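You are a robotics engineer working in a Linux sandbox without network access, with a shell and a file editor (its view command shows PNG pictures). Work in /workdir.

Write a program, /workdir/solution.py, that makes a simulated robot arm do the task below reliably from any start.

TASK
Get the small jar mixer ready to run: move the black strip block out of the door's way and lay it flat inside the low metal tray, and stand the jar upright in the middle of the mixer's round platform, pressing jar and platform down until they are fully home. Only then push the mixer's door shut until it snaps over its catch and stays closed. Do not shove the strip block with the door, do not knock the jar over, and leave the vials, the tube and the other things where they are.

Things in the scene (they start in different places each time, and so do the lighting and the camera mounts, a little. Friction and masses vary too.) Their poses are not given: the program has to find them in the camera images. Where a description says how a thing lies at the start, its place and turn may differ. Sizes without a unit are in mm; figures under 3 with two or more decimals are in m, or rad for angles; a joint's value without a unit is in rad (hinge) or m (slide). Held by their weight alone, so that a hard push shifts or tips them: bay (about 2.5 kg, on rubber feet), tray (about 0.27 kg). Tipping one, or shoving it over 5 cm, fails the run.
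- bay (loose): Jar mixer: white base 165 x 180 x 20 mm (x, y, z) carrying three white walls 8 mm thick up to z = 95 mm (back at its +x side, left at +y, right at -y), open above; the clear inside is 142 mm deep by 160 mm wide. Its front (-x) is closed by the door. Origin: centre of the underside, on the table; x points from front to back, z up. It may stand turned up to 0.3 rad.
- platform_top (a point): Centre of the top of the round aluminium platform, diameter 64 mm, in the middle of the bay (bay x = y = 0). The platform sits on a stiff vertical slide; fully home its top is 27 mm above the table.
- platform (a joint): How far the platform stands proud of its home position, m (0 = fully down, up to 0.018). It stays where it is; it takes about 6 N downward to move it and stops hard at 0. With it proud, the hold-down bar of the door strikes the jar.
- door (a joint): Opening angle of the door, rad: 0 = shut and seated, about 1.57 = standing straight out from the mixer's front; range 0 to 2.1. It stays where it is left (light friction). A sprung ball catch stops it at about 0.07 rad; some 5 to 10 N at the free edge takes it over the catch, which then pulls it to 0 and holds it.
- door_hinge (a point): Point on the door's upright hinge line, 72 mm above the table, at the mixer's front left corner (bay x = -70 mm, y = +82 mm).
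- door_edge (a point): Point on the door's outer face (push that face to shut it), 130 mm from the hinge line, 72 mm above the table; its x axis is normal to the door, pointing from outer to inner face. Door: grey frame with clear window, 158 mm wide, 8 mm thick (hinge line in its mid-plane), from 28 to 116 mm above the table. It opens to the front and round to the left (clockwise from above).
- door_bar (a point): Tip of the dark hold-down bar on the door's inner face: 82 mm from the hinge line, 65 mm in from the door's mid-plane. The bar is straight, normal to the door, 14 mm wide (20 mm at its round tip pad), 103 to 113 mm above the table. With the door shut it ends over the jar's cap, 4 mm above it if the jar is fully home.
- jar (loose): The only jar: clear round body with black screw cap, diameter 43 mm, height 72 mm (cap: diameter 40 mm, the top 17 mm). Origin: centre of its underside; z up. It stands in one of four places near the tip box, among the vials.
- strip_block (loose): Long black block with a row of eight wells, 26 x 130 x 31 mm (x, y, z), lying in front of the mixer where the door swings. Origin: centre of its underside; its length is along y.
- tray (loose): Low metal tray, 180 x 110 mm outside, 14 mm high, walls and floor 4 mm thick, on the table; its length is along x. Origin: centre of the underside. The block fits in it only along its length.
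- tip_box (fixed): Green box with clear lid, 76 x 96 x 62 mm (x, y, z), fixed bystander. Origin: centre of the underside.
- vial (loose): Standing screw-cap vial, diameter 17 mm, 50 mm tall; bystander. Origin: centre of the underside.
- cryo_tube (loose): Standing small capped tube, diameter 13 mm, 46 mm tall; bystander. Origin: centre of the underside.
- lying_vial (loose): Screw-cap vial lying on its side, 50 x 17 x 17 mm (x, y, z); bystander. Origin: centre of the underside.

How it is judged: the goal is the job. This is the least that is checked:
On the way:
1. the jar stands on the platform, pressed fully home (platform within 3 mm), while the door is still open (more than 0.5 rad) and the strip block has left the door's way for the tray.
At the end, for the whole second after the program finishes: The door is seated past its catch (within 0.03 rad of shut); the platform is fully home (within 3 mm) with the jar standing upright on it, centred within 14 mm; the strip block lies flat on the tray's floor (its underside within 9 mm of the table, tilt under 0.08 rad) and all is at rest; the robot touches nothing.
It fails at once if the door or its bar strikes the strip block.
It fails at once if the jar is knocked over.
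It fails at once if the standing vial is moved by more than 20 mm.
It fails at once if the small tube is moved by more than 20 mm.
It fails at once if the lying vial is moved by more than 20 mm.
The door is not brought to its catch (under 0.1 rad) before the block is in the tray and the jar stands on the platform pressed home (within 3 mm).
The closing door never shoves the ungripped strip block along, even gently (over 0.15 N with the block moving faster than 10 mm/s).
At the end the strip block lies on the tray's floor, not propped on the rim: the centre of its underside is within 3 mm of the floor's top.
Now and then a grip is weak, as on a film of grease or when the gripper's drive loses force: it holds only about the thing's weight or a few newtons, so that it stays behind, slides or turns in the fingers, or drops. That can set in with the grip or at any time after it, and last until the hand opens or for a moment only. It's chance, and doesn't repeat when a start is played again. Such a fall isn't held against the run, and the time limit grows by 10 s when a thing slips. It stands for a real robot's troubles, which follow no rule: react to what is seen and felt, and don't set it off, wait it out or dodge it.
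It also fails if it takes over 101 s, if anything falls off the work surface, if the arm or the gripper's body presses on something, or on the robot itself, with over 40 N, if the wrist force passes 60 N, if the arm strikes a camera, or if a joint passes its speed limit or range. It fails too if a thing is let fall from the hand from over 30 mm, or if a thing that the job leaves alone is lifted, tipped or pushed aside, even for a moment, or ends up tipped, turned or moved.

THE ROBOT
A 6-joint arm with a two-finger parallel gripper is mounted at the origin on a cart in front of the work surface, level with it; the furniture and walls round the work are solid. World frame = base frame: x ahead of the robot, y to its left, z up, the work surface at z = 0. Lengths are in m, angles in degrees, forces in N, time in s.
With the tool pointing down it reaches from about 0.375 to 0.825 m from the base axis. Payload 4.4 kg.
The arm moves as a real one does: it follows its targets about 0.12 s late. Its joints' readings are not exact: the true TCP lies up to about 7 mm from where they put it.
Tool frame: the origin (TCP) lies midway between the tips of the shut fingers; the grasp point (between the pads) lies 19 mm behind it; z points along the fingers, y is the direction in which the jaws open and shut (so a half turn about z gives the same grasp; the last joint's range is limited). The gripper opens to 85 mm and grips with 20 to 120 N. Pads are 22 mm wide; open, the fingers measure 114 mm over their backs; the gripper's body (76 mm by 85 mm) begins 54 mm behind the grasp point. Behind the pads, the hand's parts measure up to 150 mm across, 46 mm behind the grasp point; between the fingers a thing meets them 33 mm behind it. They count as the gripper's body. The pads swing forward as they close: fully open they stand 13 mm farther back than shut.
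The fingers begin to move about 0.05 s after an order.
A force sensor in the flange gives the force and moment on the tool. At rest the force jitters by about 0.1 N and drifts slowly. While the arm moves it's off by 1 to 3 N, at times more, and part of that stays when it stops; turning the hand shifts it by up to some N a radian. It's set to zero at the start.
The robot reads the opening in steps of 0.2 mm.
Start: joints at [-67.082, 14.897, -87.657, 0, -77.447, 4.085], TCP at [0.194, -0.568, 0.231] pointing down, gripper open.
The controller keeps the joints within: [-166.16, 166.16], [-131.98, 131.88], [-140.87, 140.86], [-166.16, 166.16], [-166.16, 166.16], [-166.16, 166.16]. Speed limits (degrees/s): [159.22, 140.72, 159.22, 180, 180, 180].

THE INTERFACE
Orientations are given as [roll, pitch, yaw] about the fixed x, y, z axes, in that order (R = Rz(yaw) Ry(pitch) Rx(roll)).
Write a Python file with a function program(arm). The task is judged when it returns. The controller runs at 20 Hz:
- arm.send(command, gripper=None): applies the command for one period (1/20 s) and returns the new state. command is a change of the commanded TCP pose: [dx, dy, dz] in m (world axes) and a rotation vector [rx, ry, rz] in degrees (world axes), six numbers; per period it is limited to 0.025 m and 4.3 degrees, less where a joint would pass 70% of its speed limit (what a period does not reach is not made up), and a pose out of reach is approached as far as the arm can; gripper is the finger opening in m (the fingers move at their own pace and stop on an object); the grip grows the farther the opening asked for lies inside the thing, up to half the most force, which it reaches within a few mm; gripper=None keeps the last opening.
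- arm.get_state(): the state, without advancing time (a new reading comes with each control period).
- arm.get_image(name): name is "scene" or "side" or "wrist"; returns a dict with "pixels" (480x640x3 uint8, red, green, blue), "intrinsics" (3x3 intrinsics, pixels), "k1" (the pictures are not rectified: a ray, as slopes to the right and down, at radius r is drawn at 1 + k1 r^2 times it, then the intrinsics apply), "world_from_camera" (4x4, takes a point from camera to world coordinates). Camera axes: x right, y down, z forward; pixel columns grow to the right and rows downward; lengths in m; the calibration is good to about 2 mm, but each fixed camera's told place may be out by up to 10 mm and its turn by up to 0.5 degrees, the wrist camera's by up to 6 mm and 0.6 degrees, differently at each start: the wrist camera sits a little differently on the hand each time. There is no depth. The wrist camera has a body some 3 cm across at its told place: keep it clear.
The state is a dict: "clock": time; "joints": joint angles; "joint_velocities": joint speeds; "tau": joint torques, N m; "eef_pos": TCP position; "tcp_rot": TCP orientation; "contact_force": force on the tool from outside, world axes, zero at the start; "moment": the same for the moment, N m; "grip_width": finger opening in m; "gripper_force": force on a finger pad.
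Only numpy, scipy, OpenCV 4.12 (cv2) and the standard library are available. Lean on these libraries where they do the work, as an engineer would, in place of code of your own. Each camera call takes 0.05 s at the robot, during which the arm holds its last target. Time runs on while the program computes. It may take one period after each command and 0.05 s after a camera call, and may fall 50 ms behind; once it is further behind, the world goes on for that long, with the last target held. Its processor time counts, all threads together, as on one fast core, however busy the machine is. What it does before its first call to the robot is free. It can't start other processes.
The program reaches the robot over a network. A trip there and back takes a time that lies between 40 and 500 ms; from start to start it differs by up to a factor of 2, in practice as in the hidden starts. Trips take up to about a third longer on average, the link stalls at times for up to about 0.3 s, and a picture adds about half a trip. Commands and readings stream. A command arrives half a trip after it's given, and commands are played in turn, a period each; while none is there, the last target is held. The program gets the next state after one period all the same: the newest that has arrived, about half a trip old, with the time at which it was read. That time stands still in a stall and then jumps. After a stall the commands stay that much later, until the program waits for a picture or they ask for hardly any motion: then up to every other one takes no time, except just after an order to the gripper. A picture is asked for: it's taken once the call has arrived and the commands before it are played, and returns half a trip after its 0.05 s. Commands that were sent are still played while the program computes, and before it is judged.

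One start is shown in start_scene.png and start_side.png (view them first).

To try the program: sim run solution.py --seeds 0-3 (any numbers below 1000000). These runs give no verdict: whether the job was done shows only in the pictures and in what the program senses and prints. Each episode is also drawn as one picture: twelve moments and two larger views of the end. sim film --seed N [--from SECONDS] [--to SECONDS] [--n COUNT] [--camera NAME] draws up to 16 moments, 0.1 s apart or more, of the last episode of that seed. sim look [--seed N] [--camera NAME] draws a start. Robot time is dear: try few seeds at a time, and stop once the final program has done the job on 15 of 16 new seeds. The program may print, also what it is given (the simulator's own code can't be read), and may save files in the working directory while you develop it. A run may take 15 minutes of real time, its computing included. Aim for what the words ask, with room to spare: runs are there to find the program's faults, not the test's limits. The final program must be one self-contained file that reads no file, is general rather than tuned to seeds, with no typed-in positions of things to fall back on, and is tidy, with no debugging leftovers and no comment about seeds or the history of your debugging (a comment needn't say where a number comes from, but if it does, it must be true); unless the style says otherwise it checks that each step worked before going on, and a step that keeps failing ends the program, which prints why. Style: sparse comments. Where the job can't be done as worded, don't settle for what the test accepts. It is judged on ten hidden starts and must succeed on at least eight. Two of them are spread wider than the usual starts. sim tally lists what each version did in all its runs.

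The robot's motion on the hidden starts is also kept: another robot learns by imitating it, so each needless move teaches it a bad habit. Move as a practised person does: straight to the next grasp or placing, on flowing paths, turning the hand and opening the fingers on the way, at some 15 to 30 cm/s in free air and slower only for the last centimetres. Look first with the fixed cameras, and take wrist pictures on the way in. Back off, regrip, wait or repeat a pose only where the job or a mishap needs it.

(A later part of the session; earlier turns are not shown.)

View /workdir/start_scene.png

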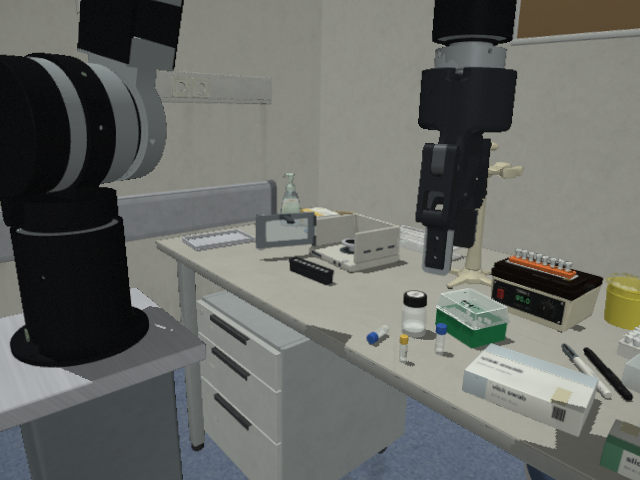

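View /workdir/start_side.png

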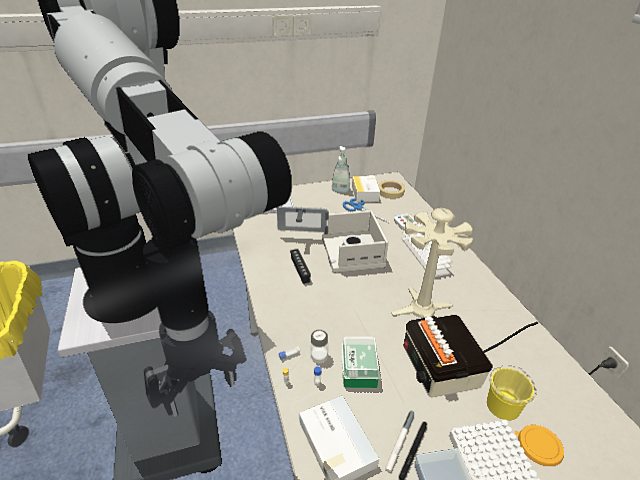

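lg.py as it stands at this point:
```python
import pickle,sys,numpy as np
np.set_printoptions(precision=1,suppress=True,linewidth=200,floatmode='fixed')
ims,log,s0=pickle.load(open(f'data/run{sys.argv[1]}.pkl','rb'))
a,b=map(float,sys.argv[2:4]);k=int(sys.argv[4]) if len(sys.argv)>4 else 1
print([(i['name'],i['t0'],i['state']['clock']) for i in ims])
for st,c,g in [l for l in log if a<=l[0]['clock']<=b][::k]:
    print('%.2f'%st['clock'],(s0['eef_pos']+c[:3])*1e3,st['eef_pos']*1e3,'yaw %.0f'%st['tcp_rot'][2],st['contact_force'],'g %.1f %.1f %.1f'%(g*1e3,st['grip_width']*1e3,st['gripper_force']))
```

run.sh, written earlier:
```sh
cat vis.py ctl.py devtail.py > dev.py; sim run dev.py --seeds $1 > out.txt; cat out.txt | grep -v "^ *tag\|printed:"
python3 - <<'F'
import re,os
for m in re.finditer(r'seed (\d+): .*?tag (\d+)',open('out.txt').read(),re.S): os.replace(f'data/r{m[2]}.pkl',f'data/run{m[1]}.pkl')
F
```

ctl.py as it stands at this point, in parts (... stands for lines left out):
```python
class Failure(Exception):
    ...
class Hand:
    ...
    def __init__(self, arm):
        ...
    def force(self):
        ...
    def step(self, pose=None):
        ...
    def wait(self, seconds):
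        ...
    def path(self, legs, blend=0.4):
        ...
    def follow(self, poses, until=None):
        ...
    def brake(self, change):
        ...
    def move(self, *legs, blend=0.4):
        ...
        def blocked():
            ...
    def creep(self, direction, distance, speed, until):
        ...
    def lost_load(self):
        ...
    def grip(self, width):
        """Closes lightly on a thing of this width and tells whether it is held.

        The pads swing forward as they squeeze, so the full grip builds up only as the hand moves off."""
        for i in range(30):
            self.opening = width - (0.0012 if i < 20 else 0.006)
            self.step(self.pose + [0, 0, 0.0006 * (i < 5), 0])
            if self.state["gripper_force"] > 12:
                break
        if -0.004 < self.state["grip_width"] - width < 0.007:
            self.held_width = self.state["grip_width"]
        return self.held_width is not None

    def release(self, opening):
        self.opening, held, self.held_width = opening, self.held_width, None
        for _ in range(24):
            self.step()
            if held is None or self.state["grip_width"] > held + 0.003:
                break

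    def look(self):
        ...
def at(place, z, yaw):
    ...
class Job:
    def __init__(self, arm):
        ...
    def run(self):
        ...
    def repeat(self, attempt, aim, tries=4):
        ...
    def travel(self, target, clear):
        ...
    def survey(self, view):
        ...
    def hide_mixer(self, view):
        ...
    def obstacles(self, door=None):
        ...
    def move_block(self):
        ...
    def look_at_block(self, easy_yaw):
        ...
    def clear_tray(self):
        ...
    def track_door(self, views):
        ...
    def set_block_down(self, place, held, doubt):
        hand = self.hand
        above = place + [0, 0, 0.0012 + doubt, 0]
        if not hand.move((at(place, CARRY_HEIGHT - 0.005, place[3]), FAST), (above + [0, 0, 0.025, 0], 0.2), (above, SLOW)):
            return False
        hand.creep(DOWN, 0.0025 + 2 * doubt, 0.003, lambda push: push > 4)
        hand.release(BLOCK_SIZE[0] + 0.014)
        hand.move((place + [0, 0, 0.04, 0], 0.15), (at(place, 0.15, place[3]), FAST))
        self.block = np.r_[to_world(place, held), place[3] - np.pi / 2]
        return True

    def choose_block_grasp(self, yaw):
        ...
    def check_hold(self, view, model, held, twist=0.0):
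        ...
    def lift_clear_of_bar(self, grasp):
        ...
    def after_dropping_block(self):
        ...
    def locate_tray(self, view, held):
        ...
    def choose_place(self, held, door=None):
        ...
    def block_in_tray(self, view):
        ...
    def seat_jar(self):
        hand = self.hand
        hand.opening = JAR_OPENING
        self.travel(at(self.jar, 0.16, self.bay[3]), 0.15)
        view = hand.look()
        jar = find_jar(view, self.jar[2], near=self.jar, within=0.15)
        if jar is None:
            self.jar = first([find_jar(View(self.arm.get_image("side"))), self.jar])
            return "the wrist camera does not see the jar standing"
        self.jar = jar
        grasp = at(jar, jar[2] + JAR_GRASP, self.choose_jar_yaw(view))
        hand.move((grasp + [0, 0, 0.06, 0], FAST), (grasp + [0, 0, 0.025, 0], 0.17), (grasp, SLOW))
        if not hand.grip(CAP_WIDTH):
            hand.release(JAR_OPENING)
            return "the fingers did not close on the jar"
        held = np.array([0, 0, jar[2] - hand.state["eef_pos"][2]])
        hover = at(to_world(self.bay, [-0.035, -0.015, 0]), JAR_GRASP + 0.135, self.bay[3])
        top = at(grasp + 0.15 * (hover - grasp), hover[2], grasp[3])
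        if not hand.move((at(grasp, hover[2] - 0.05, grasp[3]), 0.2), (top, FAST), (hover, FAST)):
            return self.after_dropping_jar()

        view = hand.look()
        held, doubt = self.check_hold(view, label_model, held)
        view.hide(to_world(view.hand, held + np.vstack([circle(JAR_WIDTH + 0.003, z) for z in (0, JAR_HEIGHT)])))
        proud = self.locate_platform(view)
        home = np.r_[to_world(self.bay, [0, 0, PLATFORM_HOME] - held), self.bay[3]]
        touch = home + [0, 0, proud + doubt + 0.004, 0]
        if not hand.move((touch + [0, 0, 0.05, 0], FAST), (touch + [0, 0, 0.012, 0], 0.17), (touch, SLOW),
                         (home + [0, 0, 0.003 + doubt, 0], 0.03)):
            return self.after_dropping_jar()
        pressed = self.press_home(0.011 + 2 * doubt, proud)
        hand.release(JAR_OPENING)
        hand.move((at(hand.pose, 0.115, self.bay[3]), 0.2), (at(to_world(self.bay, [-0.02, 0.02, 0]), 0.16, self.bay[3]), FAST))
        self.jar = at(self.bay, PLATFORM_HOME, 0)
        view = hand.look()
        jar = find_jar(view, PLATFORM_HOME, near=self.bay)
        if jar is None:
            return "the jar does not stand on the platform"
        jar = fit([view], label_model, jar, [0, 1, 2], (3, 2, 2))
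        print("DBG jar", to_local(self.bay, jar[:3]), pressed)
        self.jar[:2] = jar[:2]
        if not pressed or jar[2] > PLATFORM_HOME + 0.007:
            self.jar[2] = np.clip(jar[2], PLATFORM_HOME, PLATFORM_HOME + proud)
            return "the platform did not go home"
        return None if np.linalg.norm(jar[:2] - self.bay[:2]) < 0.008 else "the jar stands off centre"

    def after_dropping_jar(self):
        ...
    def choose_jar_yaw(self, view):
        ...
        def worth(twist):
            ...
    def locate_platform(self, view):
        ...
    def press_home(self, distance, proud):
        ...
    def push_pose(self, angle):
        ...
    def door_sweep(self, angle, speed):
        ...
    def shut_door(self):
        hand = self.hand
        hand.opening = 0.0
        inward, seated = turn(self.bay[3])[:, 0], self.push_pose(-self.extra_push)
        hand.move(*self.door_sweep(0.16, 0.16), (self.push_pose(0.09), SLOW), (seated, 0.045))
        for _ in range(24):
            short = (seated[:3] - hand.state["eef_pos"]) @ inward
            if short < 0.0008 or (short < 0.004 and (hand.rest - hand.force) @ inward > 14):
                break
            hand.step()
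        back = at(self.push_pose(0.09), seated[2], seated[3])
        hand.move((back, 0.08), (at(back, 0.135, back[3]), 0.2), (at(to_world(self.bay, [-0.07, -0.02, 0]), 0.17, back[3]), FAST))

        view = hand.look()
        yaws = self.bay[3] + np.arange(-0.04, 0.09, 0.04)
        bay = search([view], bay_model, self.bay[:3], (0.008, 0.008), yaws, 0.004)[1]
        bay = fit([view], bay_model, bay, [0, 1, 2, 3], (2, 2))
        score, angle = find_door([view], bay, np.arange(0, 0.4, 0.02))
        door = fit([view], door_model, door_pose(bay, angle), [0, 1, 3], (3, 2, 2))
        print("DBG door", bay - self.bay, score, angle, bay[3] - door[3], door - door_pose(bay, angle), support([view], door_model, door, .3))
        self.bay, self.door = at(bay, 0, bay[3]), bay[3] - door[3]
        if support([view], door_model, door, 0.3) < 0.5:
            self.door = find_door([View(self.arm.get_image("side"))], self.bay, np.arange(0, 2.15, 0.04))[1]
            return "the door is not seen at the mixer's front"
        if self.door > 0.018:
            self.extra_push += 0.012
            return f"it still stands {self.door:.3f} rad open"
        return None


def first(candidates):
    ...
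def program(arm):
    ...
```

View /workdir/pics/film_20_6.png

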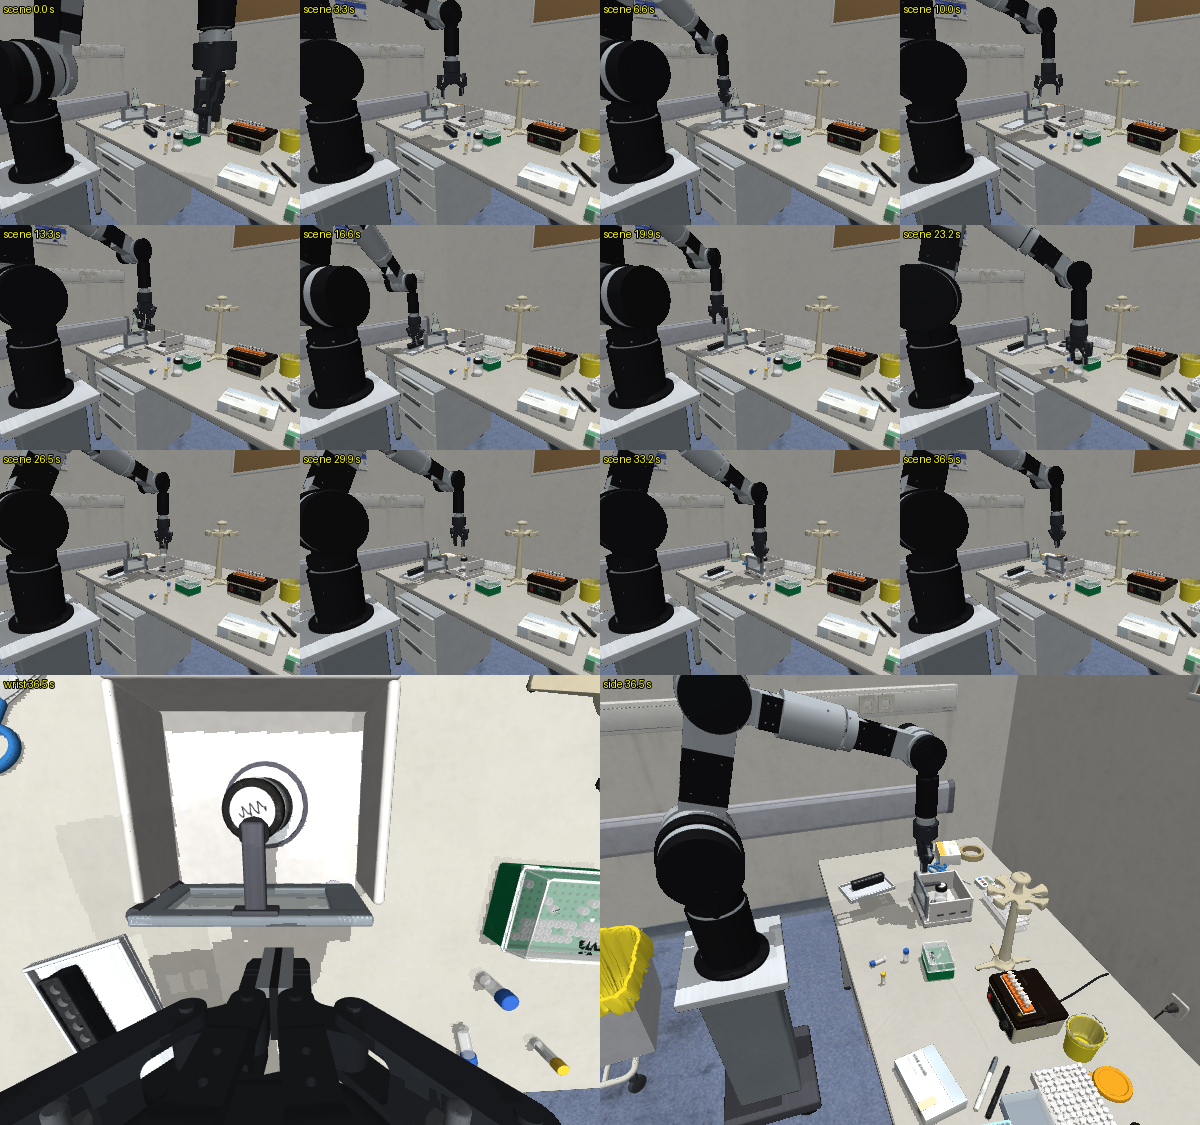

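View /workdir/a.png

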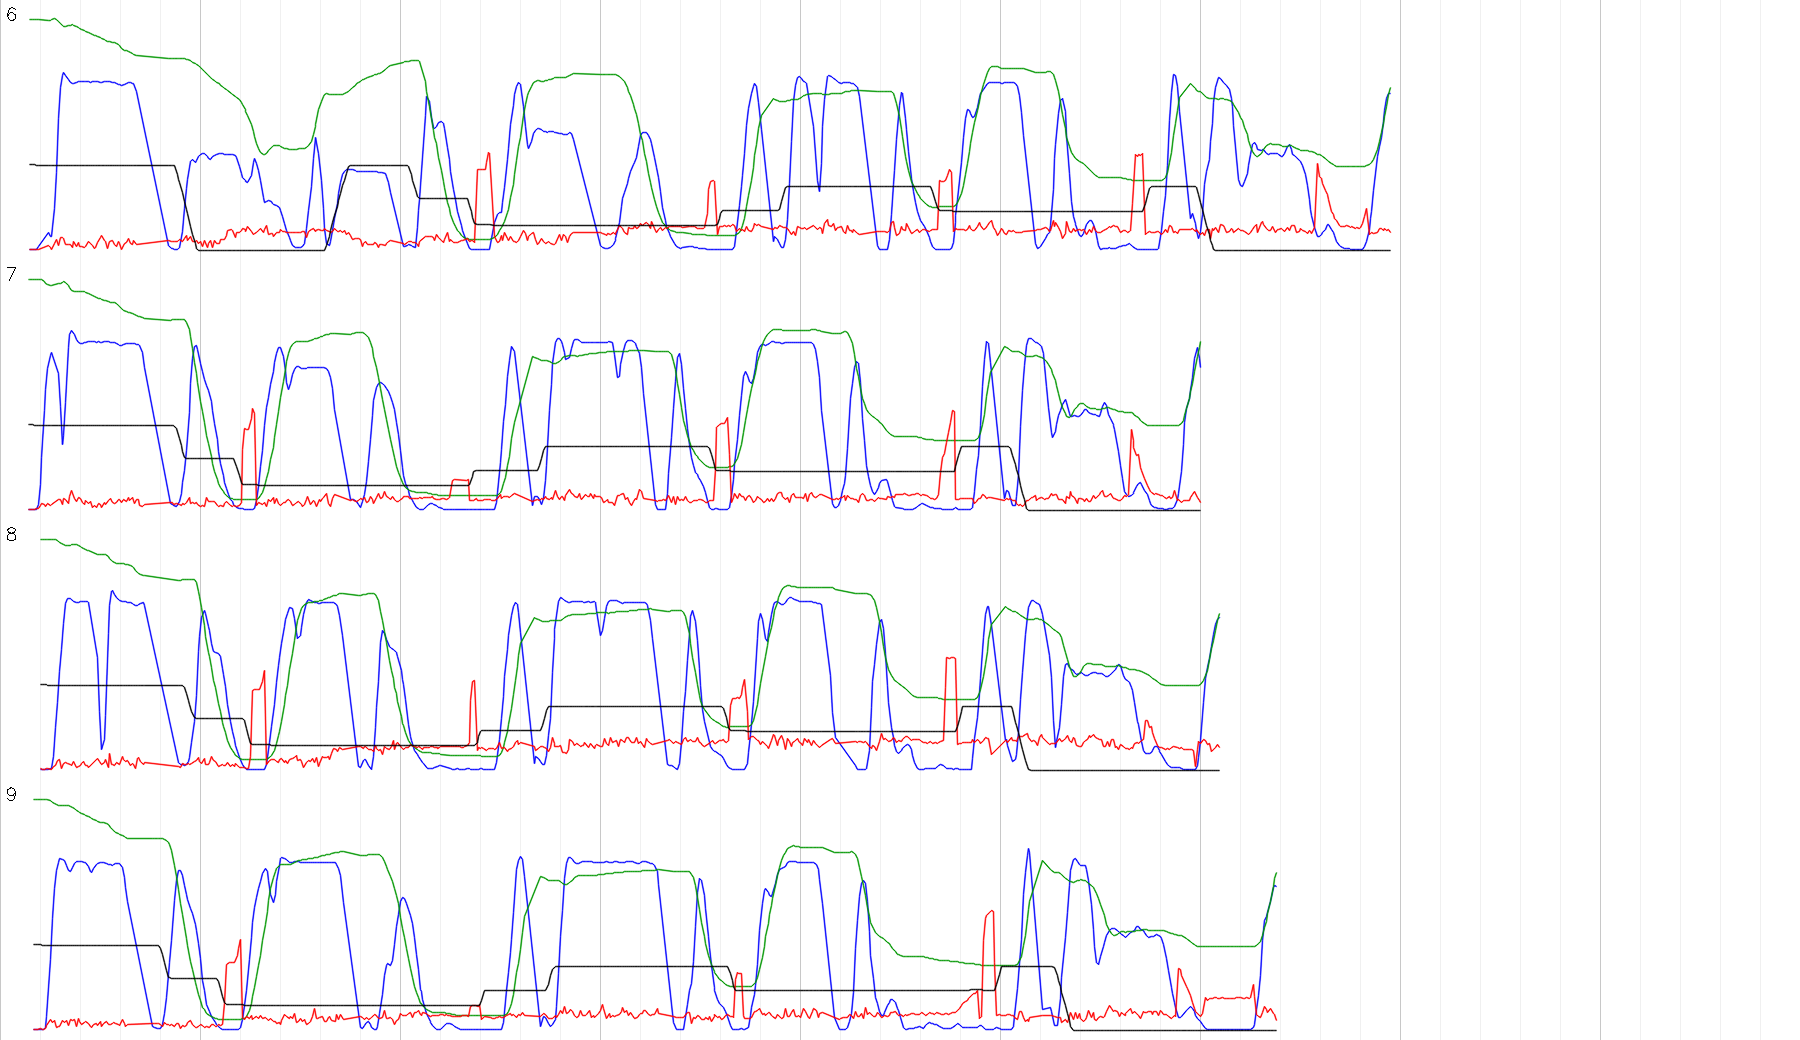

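```bash
cd /workdir; python3 lg.py 9 10 12.3 2;python3 lg.py 9 21.3 25.3 2; python3 lg.py 9 29.3 31.6 2; python3 lg.py 7 10 12 2
```

```text
[('wrist', 0.0, 0.2083), ('scene', 0.2083, 0.475), ('side', 0.475, 0.725), ('wrist', 3.1833, 3.4833), ('wrist', 8.575, 8.8583), ('wrist', 13.1167, 13.4667), ('wrist', 16.4667, 16.7833), ('wrist', 20.55, 20.8333), ('wrist', 25.7417, 26.0667), ('wrist', 31.9083, 32.225)]
10.02 [584.5 361.0  46.3] [586.8 367.7 112.6] yaw 9 [-1.2  3.1 -2.5] g 13.4 24.6 59.3
10.11 [584.5 361.0  35.1] [586.4 367.4  92.3] yaw 9 [-2.4  2.4 -1.1] g 13.4 24.6 59.3
10.21 [584.5 361.0  27.4] [585.9 367.0  71.2] yaw 9 [-1.9  3.6 -1.2] g 13.4 24.6 59.3
10.31 [584.5 361.0  21.3] [585.3 365.7  52.2] yaw 9 [-0.5  2.2 -2.0] g 13.4 24.6 59.3
10.41 [584.5 361.0  17.5] [584.1 362.9  37.0] yaw 9 [-0.8  3.3 -2.7] g 13.4 24.6 59.3
10.52 [584.5 361.0  16.2] [584.0 361.3  27.0] yaw 9 [-1.5  2.6 -2.4] g 13.4 24.6 59.3
10.57 [584.5 361.0  16.0] [584.3 361.1  24.1] yaw 9 [-2.0  3.4 -1.7] g 13.4 24.6 59.3
10.71 [584.5 361.0  15.7] [585.1 361.2  19.4] yaw 9 [-1.5  2.6 -2.1] g 13.4 24.6 59.3
10.77 [584.5 361.0  15.4] [585.1 361.2  18.4] yaw 9 [-1.7  2.6 -1.0] g 13.4 24.6 59.3
10.92 [584.5 361.0  15.1] [585.0 361.1  17.7] yaw 9 [-1.6  3.0 -1.3] g 13.4 24.6 59.3
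11.01 [584.5 361.0  14.8] [585.1 361.2  17.6] yaw 9 [-1.8  3.2 -1.5] g 13.4 24.6 59.3
11.10 [584.5 361.0  14.5] [585.1 361.1  17.4] yaw 9 [-1.7  3.1 -1.1] g 13.4 24.6 59.3
11.19 [584.5 361.0  14.2] [584.9 361.0  16.5] yaw 9 [-1.8  2.9 -1.1] g 13.4 24.6 59.3
11.30 [584.5 361.0  13.9] [584.6 360.7  15.4] yaw 9 [-1.8  2.8 -1.1] g 13.4 24.6 59.3
11.42 [584.5 361.0  13.6] [584.4 360.6  14.7] yaw 9 [-1.5  2.6 -1.3] g 13.4 24.6 59.3
11.52 [584.5 361.0  13.5] [584.5 360.6  14.6] yaw 9 [-1.4  2.6 -1.5] g 13.4 24.6 59.3
11.62 [584.5 361.0  13.5] [584.6 360.7  14.5] yaw 9 [-1.8  2.6 -1.6] g 13.4 24.6 59.3
11.71 [584.5 361.0  13.5] [584.6 360.8  14.4] yaw 9 [-2.2  2.4  1.2] g 13.4 24.6 59.6
11.80 [584.5 361.0  13.5] [584.6 360.8  14.4] yaw 9 [-2.5  2.1  5.2] g 40.0 24.6 60.2
11.88 [584.5 361.0  13.5] [584.6 360.7  14.3] yaw 9 [-2.4  2.3  5.1] g 40.0 24.6 60.2
11.97 [584.5 361.0  13.5] [584.6 360.7  14.3] yaw 9 [-2.5  2.1  5.4] g 40.0 24.6 60.2
12.11 [584.5 361.0  13.7] [584.6 360.7  14.3] yaw 9 [-1.9  2.6 -0.4] g 40.0 39.7 0.0
12.12 [584.5 361.0  16.0] [584.6 360.7  14.3] yaw 9 [-1.7  2.8 -0.6] g 40.0 39.7 0.0
[('wrist', 0.0, 0.2083), ('scene', 0.2083, 0.475), ('side', 0.475, 0.725), ('wrist', 3.1833, 3.4833), ('wrist', 8.575, 8.8583), ('wrist', 13.1167, 13.4667), ('wrist', 16.4667, 16.7833), ('wrist', 20.55, 20.8333), ('wrist', 25.7417, 26.0667), ('wrist', 31.9083, 32.225)]
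21.33 [686.7 -48.1 130.9] [657.7 -68.7 177.8] yaw 9 [-2.4  1.6 -0.8] g 27.5 39.7 17.2
21.43 [689.3 -46.3 114.6] [666.8 -63.4 171.3] yaw 9 [-2.8  1.8 -0.2] g 27.5 39.7 17.1
21.54 [689.4 -46.2 101.8] [679.8 -54.6 153.3] yaw 10 [-2.4  3.2 -1.5] g 27.5 39.7 17.1
21.62 [689.4 -46.2  93.2] [686.3 -49.5 134.2] yaw 10 [-2.4  4.4 -2.5] g 27.5 39.7 17.1
21.73 [689.4 -46.2  87.9] [689.6 -46.9 113.2] yaw 10 [-1.1  2.9 -3.0] g 27.5 39.7 17.1
21.82 [689.4 -46.2  84.4] [691.5 -46.8 101.5] yaw 10 [-0.8  3.2 -0.8] g 27.5 39.7 17.1
21.93 [689.4 -46.2  81.3] [690.9 -46.8  95.5] yaw 10 [-1.9  3.8 -1.2] g 27.5 39.7 17.1
22.02 [689.4 -46.2  78.3] [690.6 -46.8  92.2] yaw 10 [-1.2  2.8 -0.8] g 27.5 39.7 17.1
22.12 [689.4 -46.2  75.7] [691.3 -46.8  90.2] yaw 10 [-1.5  3.2 -0.9] g 27.5 39.7 17.1
22.23 [689.4 -46.2  74.0] [691.5 -46.8  86.1] yaw 10 [-1.8  3.1  0.8] g 27.5 39.7 17.4
22.32 [689.4 -46.2  73.3] [690.9 -46.8  81.5] yaw 10 [-1.9  3.0  2.7] g 27.5 39.7 17.4
22.44 [689.4 -46.2  73.2] [689.6 -46.8  75.9] yaw 10 [-0.4  2.8  2.5] g 27.5 39.9 17.2
22.51 [689.4 -46.2  72.7] [689.2 -46.8  74.1] yaw 10 [-1.2  3.2  1.8] g 27.5 39.9 17.2
22.62 [689.4 -46.2  72.2] [689.1 -46.8  73.2] yaw 10 [-1.6  2.7  2.5] g 27.5 39.9 17.2
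22.73 [689.4 -46.2  71.7] [689.3 -46.8  73.2] yaw 10 [-2.2  2.3  2.4] g 27.5 39.9 17.2
22.84 [689.4 -46.2  71.2] [689.6 -46.8  73.2] yaw 10 [-2.2  2.1  2.6] g 27.5 39.9 17.2
22.92 [689.4 -46.2  70.7] [689.8 -46.7  73.2] yaw 10 [-2.5  2.6  1.7] g 27.5 39.9 17.2
23.04 [689.4 -46.2  70.2] [690.2 -46.2  73.2] yaw 10 [-2.7  2.7  2.0] g 27.5 39.9 17.2
23.14 [689.4 -46.2  69.7] [690.2 -46.1  72.9] yaw 10 [-1.6  2.3  2.5] g 27.5 39.9 17.2
23.23 [689.4 -46.2  69.2] [689.7 -46.1  72.0] yaw 10 [-2.0  3.1  2.1] g 27.5 39.9 17.3
23.31 [689.4 -46.2  68.7] [689.5 -46.1  71.1] yaw 10 [-1.0  3.1  2.6] g 27.5 39.9 17.3
23.40 [689.4 -46.2  68.2] [689.4 -46.1  70.2] yaw 10 [-1.3  3.6  2.1] g 27.5 39.9 17.2
23.52 [689.4 -46.2  67.7] [689.4 -46.1  69.4] yaw 10 [-0.9  3.1  2.3] g 27.5 39.9 17.2
23.64 [689.4 -46.2  67.2] [689.5 -46.1  69.1] yaw 10 [-1.9  2.8  2.2] g 27.5 39.9 17.2
23.70 [689.4 -46.2  66.7] [689.7 -46.1  69.0] yaw 10 [-2.0  2.8  2.0] g 27.5 39.9 17.2
23.82 [689.4 -46.2  66.2] [689.9 -46.1  68.7] yaw 10 [-2.6  2.9  2.1] g 27.5 39.9 17.2
23.93 [689.4 -46.2  65.7] [689.8 -46.1  68.0] yaw 10 [-1.4  2.9  3.7] g 27.5 39.9 17.1
24.02 [689.4 -46.2  65.2] [689.4 -46.1  67.2] yaw 10 [-0.9  2.1  5.8] g 27.5 39.9 17.2
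24.13 [689.4 -46.2  64.7] [689.4 -46.1  66.7] yaw 10 [-2.0  2.2  6.6] g 27.5 39.9 17.2
24.22 [689.4 -46.2  64.2] [689.5 -46.1  66.5] yaw 10 [-1.9  2.7  7.1] g 27.5 39.9 17.2
24.33 [689.4 -46.2  63.7] [689.7 -46.1  66.1] yaw 10 [-1.9  2.8  8.5] g 27.5 40.1 17.2
24.43 [689.4 -46.2  63.2] [689.9 -46.1  65.8] yaw 10 [-1.6  3.1  9.1] g 27.5 40.1 17.2
24.54 [689.4 -46.2  62.7] [689.7 -46.1  65.0] yaw 10 [-1.4  2.8  1.1] g 27.5 40.1 17.2
24.62 [689.4 -46.2  64.2] [689.7 -46.1  64.6] yaw 10 [-2.4  4.3 27.4] g 27.5 39.2 60.3
24.73 [689.4 -46.2  64.2] [689.8 -46.1  64.6] yaw 10 [-3.7  4.6 28.8] g 64.0 39.2 60.4
24.82 [689.4 -46.2  64.2] [689.8 -46.1  64.6] yaw 10 [-5.0  4.5 28.9] g 64.0 39.2 60.5
24.91 [689.4 -46.2  64.2] [689.7 -46.1  64.4] yaw 10 [-1.5  3.2 -0.2] g 64.0 45.1 0.0
25.04 [689.4 -46.2  65.3] [689.4 -46.1  64.2] yaw 10 [-1.9  3.0 -0.7] g 64.0 63.4 0.0
25.13 [689.4 -46.2  71.5] [689.4 -46.1  64.2] yaw 10 [-2.0  3.1 -0.5] g 64.0 64.0 0.0
25.23 [689.3 -46.1  85.3] [689.4 -46.1  64.2] yaw 10 [-2.0  3.2 -0.6] g 64.0 64.0 0.0
[('wrist', 0.0, 0.2083), ('scene', 0.2083, 0.475), ('side', 0.475, 0.725), ('wrist', 3.1833, 3.4833), ('wrist', 8.575, 8.8583), ('wrist', 13.1167, 13.4667), ('wrist', 16.4667, 16.7833), ('wrist', 20.55, 20.8333), ('wrist', 25.7417, 26.0667), ('wrist', 31.9083, 32.225)]
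29.30 [ 612.9 -124.8   88.8] [ 600.2 -126.3   96.4] yaw 10 [-2.2  2.0 -1.2] g 0.0 -0.0 0.2
29.38 [ 615.2 -124.7   85.9] [ 603.7 -126.7   95.5] yaw 10 [-1.6  2.8  0.8] g 0.0 -0.0 0.5
29.51 [ 616.4 -124.6   84.2] [ 606.3 -127.1   94.4] yaw 10 [-12.3   1.9   8.6] g 0.0 -0.0 5.0
29.54 [ 616.8 -124.6   83.7] [ 606.9 -127.2   94.0] yaw 10 [-11.0   1.0   7.8] g 0.0 -0.0 4.4
29.68 [ 616.8 -124.6   83.7] [ 609.0 -127.5   90.9] yaw 10 [-8.4  1.6  5.8] g 0.0 -0.0 3.1
29.82 [ 616.8 -124.6   83.7] [ 612.1 -127.9   86.3] yaw 10 [-5.8  2.1  2.7] g 0.0 -0.0 1.7
29.89 [ 616.8 -124.6   83.7] [ 613.6 -127.8   84.5] yaw 10 [-3.8  1.8  1.7] g 0.0 0.0 1.1
30.02 [ 616.8 -124.6   83.7] [ 615.1 -126.5   83.7] yaw 10 [-2.0  2.5 -0.8] g 0.0 0.0 0.5
30.12 [ 616.8 -124.6   83.7] [ 615.5 -125.7   83.7] yaw 10 [-7.5 -2.9 -0.3] g 0.0 -0.0 3.2
30.23 [ 616.8 -124.6   83.7] [ 615.5 -125.7   83.7] yaw 10 [-7.6 -2.1 -1.3] g 0.0 -0.0 3.3
30.32 [ 616.8 -124.6   83.7] [ 615.5 -125.7   83.7] yaw 10 [-7.6 -1.8 -1.6] g 0.0 -0.0 3.3
30.40 [ 616.8 -124.6   83.7] [ 615.5 -125.7   83.7] yaw 10 [-7.7 -1.9 -1.7] g 0.0 -0.0 3.3
30.48 [ 616.8 -124.6   83.7] [ 615.5 -125.7   83.7] yaw 10 [-7.5 -1.7 -1.5] g 0.0 -0.0 3.3
30.62 [ 616.8 -124.6   83.7] [ 615.5 -125.7   83.7] yaw 10 [-7.6 -1.8 -1.5] g 0.0 -0.0 3.3
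30.73 [ 616.8 -124.6   83.7] [ 615.5 -125.7   83.7] yaw 10 [-7.6 -1.7 -1.6] g 0.0 -0.0 3.3
30.82 [ 616.8 -124.6   83.7] [ 615.5 -125.7   83.7] yaw 10 [-7.5 -1.6 -1.6] g 0.0 -0.0 3.3
30.91 [ 616.8 -124.6   83.7] [ 615.5 -125.7   83.7] yaw 10 [-7.7 -1.7 -1.5] g 0.0 -0.0 3.3
31.02 [ 615.5 -124.7   83.7] [ 615.5 -125.7   83.7] yaw 10 [-7.7 -1.7 -1.5] g 0.0 -0.0 3.3
31.10 [ 611.8 -124.8   84.5] [ 615.5 -125.7   83.7] yaw 10 [-7.6 -1.7 -1.3] g 0.0 -0.0 3.3
31.23 [ 607.1 -124.9   89.7] [ 615.5 -125.7   83.7] yaw 10 [-7.6 -1.8 -1.5] g 0.0 -0.0 3.3
31.32 [ 604.3 -124.9  102.2] [ 615.6 -125.7   83.8] yaw 10 [-10.0  -0.5  -5.6] g 0.0 -0.0 4.0
31.42 [ 604.6 -122.6  120.1] [ 614.8 -125.6   84.6] yaw 10 [-2.9  2.5 -0.1] g 0.0 -0.0 0.0
31.51 [ 608.1 -113.8  138.3] [ 611.4 -125.1   88.5] yaw 10 [-1.7  2.2 -1.6] g 0.0 0.0 0.0
[('wrist', 0.0, 0.175), ('scene', 0.175, 0.3583), ('side', 0.3583, 0.5667), ('wrist', 3.6083, 3.9083), ('wrist', 8.3667, 8.6), ('wrist', 12.85, 13.275), ('wrist', 16.0833, 16.3333), ('wrist', 20.5417, 20.7583), ('wrist', 24.7583, 25.0583), ('wrist', 30.0167, 30.2417)]
10.00 [533.2 343.2  17.5] [532.4 344.7  32.3] yaw -1 [-1.8  1.9 -0.7] g 13.6 24.6 59.3
10.09 [533.2 343.2  16.1] [532.6 343.6  25.4] yaw -1 [-2.9  1.2 -1.2] g 13.6 24.6 59.3
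10.20 [533.2 343.2  15.9] [533.5 343.5  20.9] yaw -2 [-2.9  0.8 -1.7] g 13.6 24.6 59.3
10.30 [533.2 343.2  15.6] [533.7 343.5  18.6] yaw -2 [-2.3  1.6 -0.3] g 13.6 24.6 59.3
10.40 [533.2 343.2  15.3] [533.7 343.3  17.6] yaw -2 [-2.8  0.7 -0.3] g 13.6 24.6 59.3
10.49 [533.2 343.2  15.0] [533.7 343.4  17.4] yaw -2 [-2.6  1.5 -0.4] g 13.6 24.6 59.3
10.58 [533.2 343.2  14.7] [533.8 343.4  17.3] yaw -2 [-2.6  1.6 -0.5] g 13.6 24.6 59.3
10.70 [533.2 343.2  14.4] [533.7 343.3  16.8] yaw -2 [-2.7  1.4 -0.3] g 13.6 24.6 59.3
10.80 [533.2 343.2  14.1] [533.4 343.1  15.9] yaw -2 [-3.1  1.2 -0.2] g 13.6 24.6 59.3
10.90 [533.2 343.2  13.8] [533.2 342.9  15.0] yaw -2 [-2.2  1.5 -0.1] g 13.6 24.6 59.3
10.97 [533.2 343.2  13.5] [533.1 342.9  14.6] yaw -2 [-2.1  1.7 -0.4] g 13.6 24.6 59.3
11.08 [533.2 343.2  13.4] [533.2 342.9  14.4] yaw -2 [-2.1  1.8 -0.6] g 13.6 24.6 59.3
11.20 [533.2 343.2  13.4] [533.3 343.0  14.3] yaw -2 [-2.3  1.4  0.6] g 13.6 24.6 59.4
11.30 [533.2 343.2  13.4] [533.3 343.0  14.3] yaw -2 [-3.0  0.5  6.8] g 13.6 24.6 60.3
11.37 [533.2 343.2  13.8] [533.3 343.0  14.3] yaw -2 [-2.9  0.4  7.0] g 40.0 24.6 60.3
11.37 [533.2 343.2  13.8] [533.3 343.0  14.3] yaw -2 [-2.9  0.4  7.0] g 40.0 24.6 60.3
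11.37 [533.2 343.2  13.8] [533.3 343.0  14.3] yaw -2 [-2.9  0.4  7.0] g 40.0 24.6 60.3
11.70 [533.2 343.2  13.8] [533.3 343.0  14.3] yaw -2 [-2.8  0.4  7.1] g 40.0 24.6 60.3
11.80 [533.2 343.2  13.8] [533.3 343.0  14.2] yaw -2 [-2.1  1.2  0.4] g 40.0 33.0 0.0
11.90 [533.2 343.2  14.6] [533.3 343.0  14.2] yaw -2 [-2.1  1.8  0.2] g 40.0 39.9 0.0
11.93 [533.2 343.2  19.2] [533.3 343.0  14.2] yaw -2 [-1.9  1.5  0.1] g 40.0 39.9 0.0
```

```bash
cd /workdir; python3 - <<'E'
s=open('ctl.py').read()
s=s.replace("above = place + [0, 0, 0.0012 + doubt, 0]","above = place + [0, 0, 0.0005 + doubt, 0]")
s=s.replace("hand.creep(DOWN, 0.0025 + 2 * doubt, 0.003, lambda push: push > 4)","hand.creep(DOWN, 0.002 + 2 * doubt, 0.003, lambda push: push > 4 or hand.state[\"eef_pos\"][2] < place[2] + 0.001 - doubt)")
s=s.replace("home + [0, 0, 0.003 + doubt, 0]","home + [0, 0, 0.002 + doubt, 0]").replace("self.press_home(0.011 + 2","self.press_home(0.01 + 2")
s=s.replace("if short < 0.0008 or (short < 0.004 and (hand.rest - hand.force) @ inward > 14):","if short < 0.0008 or (hand.rest - hand.force) @ inward > np.interp(short, [0.002, 0.004, 0.005], [4, 12, 40]):")
a=s.index("        for i in range(30):\n            self.opening = width");b=s.index("    def release")
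s=s[:a]+'''        for _ in range(2):
            for i in range(22):
                self.opening = width - (0.0012 if i < 14 else 0.006)
                self.step(self.pose + [0, 0, 0.0006 * (i < 5), 0])
                if self.state["gripper_force"] > 12:
                    break
            if not -0.004 < self.state["grip_width"] - width < 0.007:
                return False
            if self.state["gripper_force"] > 12:
                self.held_width = self.state["grip_width"]
                return True
            print("DBG feeble grip")
            self.opening = width + 0.02
            self.move((self.pose - [0, 0, 0.003, 0], SLOW))
        return False

'''+s[b:]
open('ctl.py','w').write(s)
s=open('devtail.py').read()
s=s.replace("        tag=","""        w=[(round(l[0]['clock'],1),round(l[0]['gripper_force'])) for i,l in enumerate(L.log) if i>10 and all(0.005<m[2]<0.03 and m[2]<m[0]['grip_width']-.005 for m in L.log[i-8:i+1]) and l[0]['gripper_force']<45 and l[0]['grip_width']<.044]
        if w: print('WEAK',w[0],w[len(w)//2],w[-1])
        tag=""")
open('devtail.py','w').write(s)
E
bash run.sh 10-17 | grep -v "drawn\|predicted"
```

```text
seed 10: ran (30.89 s, 0.56 s of it while the program computed)
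  peaks (forces smoothed over 0.04 s; joint_speed as a share of its limit): {'wrist_N': 22.53, 'joint_speed': 0.29}
    DBG grasp 0.02983426507684018 [-0.  0.  0.] [-0.1666 -0.0629  0.009 ] 1.6630842625567515
    DBG hold [ 0.    -0.    -0.008] [-0.0015  0.0003 -0.0113] 0.9227255432378677
    DBG track 1.6630842625567515 1.6835883113876353 0.42730430891970167
    DBG tray [0.4435 0.2527 0.     0.15  ] [0.4535 0.2627 0.     0.13  ] [0.4517 0.2651 0.     0.1332] 0.8888267293634774 1.6630842625567515
    DBG place 0.08099239837447658 [ 0.0015 -0.0003  0.0153] -5.551115123125783e-17
    DBG block [0.0007 0.0002 0.004 ] -1.5711453594041995 1.0 [ 0.4525  0.2654  0.0054 -1.4381]
    DBG hold [ 0.      0.     -0.0431] [-0.0011 -0.     -0.0442] 1.0
    DBG bay [ 0.6885 -0.0273  0.     -0.221 ] [ 0.6869 -0.0268  0.0335  0.    ] [ 0.6869 -0.0264  0.     -0.2039] 0.800391967561431
    DBG jar [-0.0001  0.0012  0.0279] True
    DBG door [ 0.     -0.0001  0.0001  0.0012] 0.7170583366517411 -0.012842538232003348 0.0012682731322989638 [ 0.0012 -0.0013  0.     -0.0141] 0.8419510202221178
    WEAK (5.7, 0) (5.7, 0) (5.7, 0)
seed 11: ran (28.84 s, 0.47 s of it while the program computed)
  peaks (forces smoothed over 0.04 s; joint_speed as a share of its limit): {'wrist_N': 34.19, 'joint_speed': 0.29}
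    DBG grasp 0.042115843265233766 [-0.  0.  0.] [-0.1762 -0.0837  0.009 ] 1.5209551560586034
    DBG hold [ 0.     0.    -0.011] [-0.0004 -0.     -0.0121] 0.9390927962958813
    DBG track 1.5209551560586034 1.5325416403915078 0.6749608692511049
    DBG tray [0.568  0.3235 0.     0.15  ] [0.588  0.3235 0.     2.99  ] [0.588  0.3227 0.     3.0462] 0.8932894386619847 1.5325416403915078
    DBG place 0.15694380704433936 [-0.0003 -0.0002  0.015 ] -3.141592653589793
    DBG block [-0.0007  0.0011  0.004 ] -4.709139937433824 0.9968376059492094 [ 0.5886  0.3215  0.0047 -1.6631]
    DBG hold [ 0.      0.     -0.0414] [ 0.0004 -0.0002 -0.0421] 1.0
    DBG bay [ 0.648  -0.0165  0.     -0.2762] [ 0.6483 -0.0207  0.0396  0.    ] [ 0.6485 -0.0209  0.     -0.2758] 0.9375318506262088
    DBG jar [-0.0001 -0.0005  0.03  ] True
    DBG door [ 0.0002  0.0005 -0.0026 -0.0005] 0.6968559237177332 0.002083275702279286 -0.0020390791032114386 [-0.0004 -0.0002  0.      0.0041] 0.6841100847533973
seed 12: ran (32.32 s, 0.78 s of it while the program computed)
  peaks (forces smoothed over 0.04 s; joint_speed as a share of its limit): {'wrist_N': 30.61, 'joint_speed': 0.37}
    DBG grasp 0.03091551489144348 [-0.  0.  0.] [-0.1669 -0.0819  0.009 ] 1.623157238822255
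    DBG hold [ 0.     -0.     -0.0108] [-0.     -0.0003 -0.0121] 0.86516780575141
    DBG track 1.623157238822255 1.6493987362207683 0.5734720658141802
    DBG tray [0.4673 0.3974 0.     0.15  ] [0.5823 0.5374 0.     0.    ] [0.5904 0.5318 0.     0.0004] 0.5682547222747798 1.6493987362207683
    DBG track 1.6493987362207683 1.6647140030031173 0.7978361733805608
    DBG tray [0.4673 0.3974 0.     0.15  ] [0.4698 0.4074 0.     2.99  ] [0.4738 0.4098 0.     3.0435] 0.9147199296233494 1.6647140030031173
    DBG place 0.08950578205853787 [ 0.     -0.0004  0.0148] -3.141592653589793
    DBG block [-0.0007 -0.001   0.004 ] -4.714039522703552 1.0 [ 0.4748  0.4106  0.006  -1.6711]
    DBG hold [ 0.      0.     -0.0431] [-0.0012 -0.0002 -0.0453] 1.0
    DBG bay [ 0.6573  0.1124  0.     -0.1909] [0.6565 0.1133 0.0347 0.    ] [ 0.6561  0.1137  0.     -0.191 ] 0.8391628608471904
    DBG jar [-0.0008  0.001   0.0276] True
    DBG door [-0.0002 -0.0006 -0.0019 -0.0027] 0.7526886685463112 -0.00788887244695377 -0.005605276688835287 [ 0.0001 -0.0007  0.     -0.0023] 0.7847930768026758
seed 13: ran (29.82 s, 0.62 s of it while the program computed)
  peaks (forces smoothed over 0.04 s; joint_speed as a share of its limit): {'wrist_N': 29.51, 'joint_speed': 0.28}
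    DBG grasp 0.031198107542913342 [-0.  0.  0.] [-0.1678 -0.0853  0.009 ] 1.5084328191363454
    DBG hold [ 0.     -0.     -0.0108] [-0.0024 -0.     -0.0118] 0.9345859532111458
    DBG track 1.5084328191363454 1.543163779166194 0.614077001070929
    DBG tray [ 0.5296  0.2775  0.     -0.    ] [0.5396 0.2575 0.     0.    ] [ 0.5387  0.2634  0.     -0.0546] 0.9196983600121461 1.543163779166194
    DBG place 0.1587644964846445 [0.0023 0.0001 0.0148] 4.163336342344337e-17
    DBG block [ 0.0012 -0.0006  0.004 ] -1.5719596708851515 0.998779092516218 [ 0.5405  0.2628  0.0042 -1.6218]
    DBG hold [ 0.     0.    -0.043] [-0.0019  0.     -0.0446] 1.0
    DBG bay [ 0.6496 -0.0675  0.     -0.1459] [ 0.6511 -0.0667  0.0428  0.    ] [ 0.6506 -0.0665  0.     -0.1345] 0.7149277904071988
    DBG jar [0.0005 0.0011 0.0285] True
    DBG door [ 0.001  -0.0002 -0.0021  0.0001] 0.7709123758776557 0.004382749630824773 0.00019362783078427648 [-0.0002  0.0004  0.      0.0042] 0.7635131347899833
seed 14: ran (34.98 s, 0.76 s of it while the program computed)
  peaks (forces smoothed over 0.04 s; joint_speed as a share of its limit): {'wrist_N': 29.23, 'joint_speed': 0.33}
    DBG grasp 0.02774091267987648 [-0.  0.  0.] [-0.1628 -0.066   0.009 ] 1.7169492253189187
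    Trying to lay the strip block in the tray: the block slipped from the fingers
    DBG grasp 0.032994232547542975 [-0.  0.  0.] [-0.1681 -0.0654  0.009 ] 1.7169492253189187
    DBG hold [ 0.     -0.     -0.0095] [-0.001  -0.0002 -0.0107] 0.8785316498220168
    DBG track 1.7169492253189187 1.7507035917756404 0.6957324653444238
    DBG tray [0.5093 0.3066 0.     0.45  ] [0.5293 0.2916 0.     0.13  ] [0.5285 0.2949 0.     0.1203] 0.8222375196086145 1.7507035917756404
    DBG place 0.07098964900979961 [0.0009 0.0003 0.0135] 5.551115123125783e-17
    DBG block [0.0014 0.0011 0.004 ] -1.5667468825994335 0.9399264339639358 [ 0.5299  0.2961  0.0056 -1.4465]
    DBG hold [ 0.      0.     -0.0411] [-0.0011  0.0001 -0.0435] 1.0
    DBG bay [0.7143 0.0866 0.     0.2023] [0.7154 0.0886 0.0391 0.    ] [0.7149 0.0891 0.     0.2174] 0.719348782864684
    DBG jar [-0.0004  0.0004  0.0261] True
    DBG door [ 0.0002 -0.0002  0.0003  0.0029] 0.587245543879117 -0.011128122731920015 0.0032006805175009145 [ 0.0015 -0.0007  0.     -0.0143] 0.6813822334623655
seed 15: ran (32.05 s, 0.53 s of it while the program computed)
  peaks (forces smoothed over 0.04 s; joint_speed as a share of its limit): {'wrist_N': 27.88, 'joint_speed': 0.33}
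    DBG grasp 0.029075858724467076 [-0.  0.  0.] [-0.1657 -0.0771  0.009 ] 1.7015203720968888
    DBG hold [ 0.    -0.    -0.011] [ 0.0024  0.0002 -0.0141] 0.9685120802741868
    DBG track 1.7015203720968888 1.6986379217443162 0.283701914301014
    DBG tray [0.4528 0.38   0.     0.15  ] [0.4378 0.375  0.     0.26  ] [0.4391 0.3777 0.     0.2267] 0.8999441810284216 1.7015203720968888
    DBG place 0.13583923177653762 [-0.0024 -0.0002  0.0181] -5.551115123125783e-17
    DBG block [-0.0008  0.0005  0.004 ] -1.5757171758417658 0.9911275370782162 [ 0.4404  0.3781  0.0093 -1.3516]
    DBG hold [ 0.     0.    -0.043] [-0.0005 -0.0001 -0.0447] 1.0
    DBG bay [ 0.6728  0.015   0.     -0.2834] [0.6701 0.0141 0.0341 0.    ] [ 0.6701  0.0145  0.     -0.2701] 0.7486775564521976
    DBG jar [-0.0015  0.0014  0.028 ] True
    DBG door [ 0.0002 -0.0003 -0.0013  0.0002] 0.7206408132419544 -0.0052327570343939644 0.002056926501237455 [ 0.0005 -0.0008  0.     -0.0073] 0.759713804312346
seed 16: ran (29.92 s, 0.72 s of it while the program computed)
  peaks (forces smoothed over 0.04 s; joint_speed as a share of its limit): {'wrist_N': 33.13, 'joint_speed': 0.28}
    DBG grasp 0.027725755817722925 [-0.  0.  0.] [-0.1641 -0.0603  0.009 ] 1.724148803415716
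    DBG hold [ 0.     -0.     -0.0108] [ 0.0001 -0.0002 -0.0115] 0.8932559779345025
    DBG track 1.724148803415716 1.7335477580131553 0.6362271011931201
    DBG tray [ 0.579   0.3278  0.     -0.15  ] [0.584  0.3228 0.     0.13  ] [0.583  0.3235 0.     0.0966] 0.882332329023065 1.7335477580131553
    DBG place 0.10813071779877244 [-0.0001  0.0003  0.0148] -6.938893903907228e-17
    DBG block [ 0.0009 -0.0003  0.004 ] -1.567623388270475 0.9709190147764543 [ 0.5841  0.3233  0.0075 -1.4707]
    DBG hold [ 0.      0.     -0.0434] [-0.0005 -0.0003 -0.0443] 1.0
    DBG bay [ 0.639   0.0478  0.     -0.0965] [0.639  0.047  0.0344 0.    ] [ 0.6388  0.0475  0.     -0.0879] 0.8054566445621858
    DBG jar [-0.0005  0.      0.0278] True
    DBG door [ 0.0005 -0.0005 -0.0028  0.0006] 0.7145981295625605 0.0027763235348952503 -0.0009826963830282948 [-0.0005 -0.0001  0.      0.0038] 0.6871338441263313
seed 17: ran (29.76 s, 0.58 s of it while the program computed)
  peaks (forces smoothed over 0.04 s; joint_speed as a share of its limit): {'wrist_N': 31.43, 'joint_speed': 0.37}
    DBG grasp 0.03318842344150928 [-0.  0.  0.] [-0.1697 -0.0655  0.009 ] 1.5810627977873686
    DBG hold [ 0.      0.     -0.0111] [ 0.0008 -0.0004 -0.0119] 0.8280593954320801
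    DBG track 1.5810627977873686 1.593122170543733 0.6721147676536056
    DBG tray [0.5787 0.2321 0.     0.15  ] [0.5987 0.2221 0.     0.26  ] [0.5961 0.2218 0.     0.2489] 0.8908539548040705 1.593122170543733
    DBG place 0.047841000508038974 [-0.0008  0.0005  0.0151] -5.551115123125783e-17
    DBG block [ 0.0006 -0.0002  0.004 ] -1.569675288067253 0.9951365244488756 [ 0.597   0.2218  0.0051 -1.3221]
    DBG hold [ 0.      0.     -0.0434] [-0.     -0.0003 -0.0432] 1.0
    DBG bay [ 0.6987  0.0071  0.     -0.0829] [0.6997 0.0081 0.0362 0.    ] [ 0.6993  0.0082  0.     -0.0786] 0.8100413778210405
    DBG jar [0.     0.0003 0.0297] True
    DBG door [ 0.0016 -0.0004 -0.0031  0.0003] 0.6904722964052338 0.00792836158131116 -0.0024501747285327613 [-0.0012  0.0003  0.      0.0104] 0.7035291831541274
8 run
```

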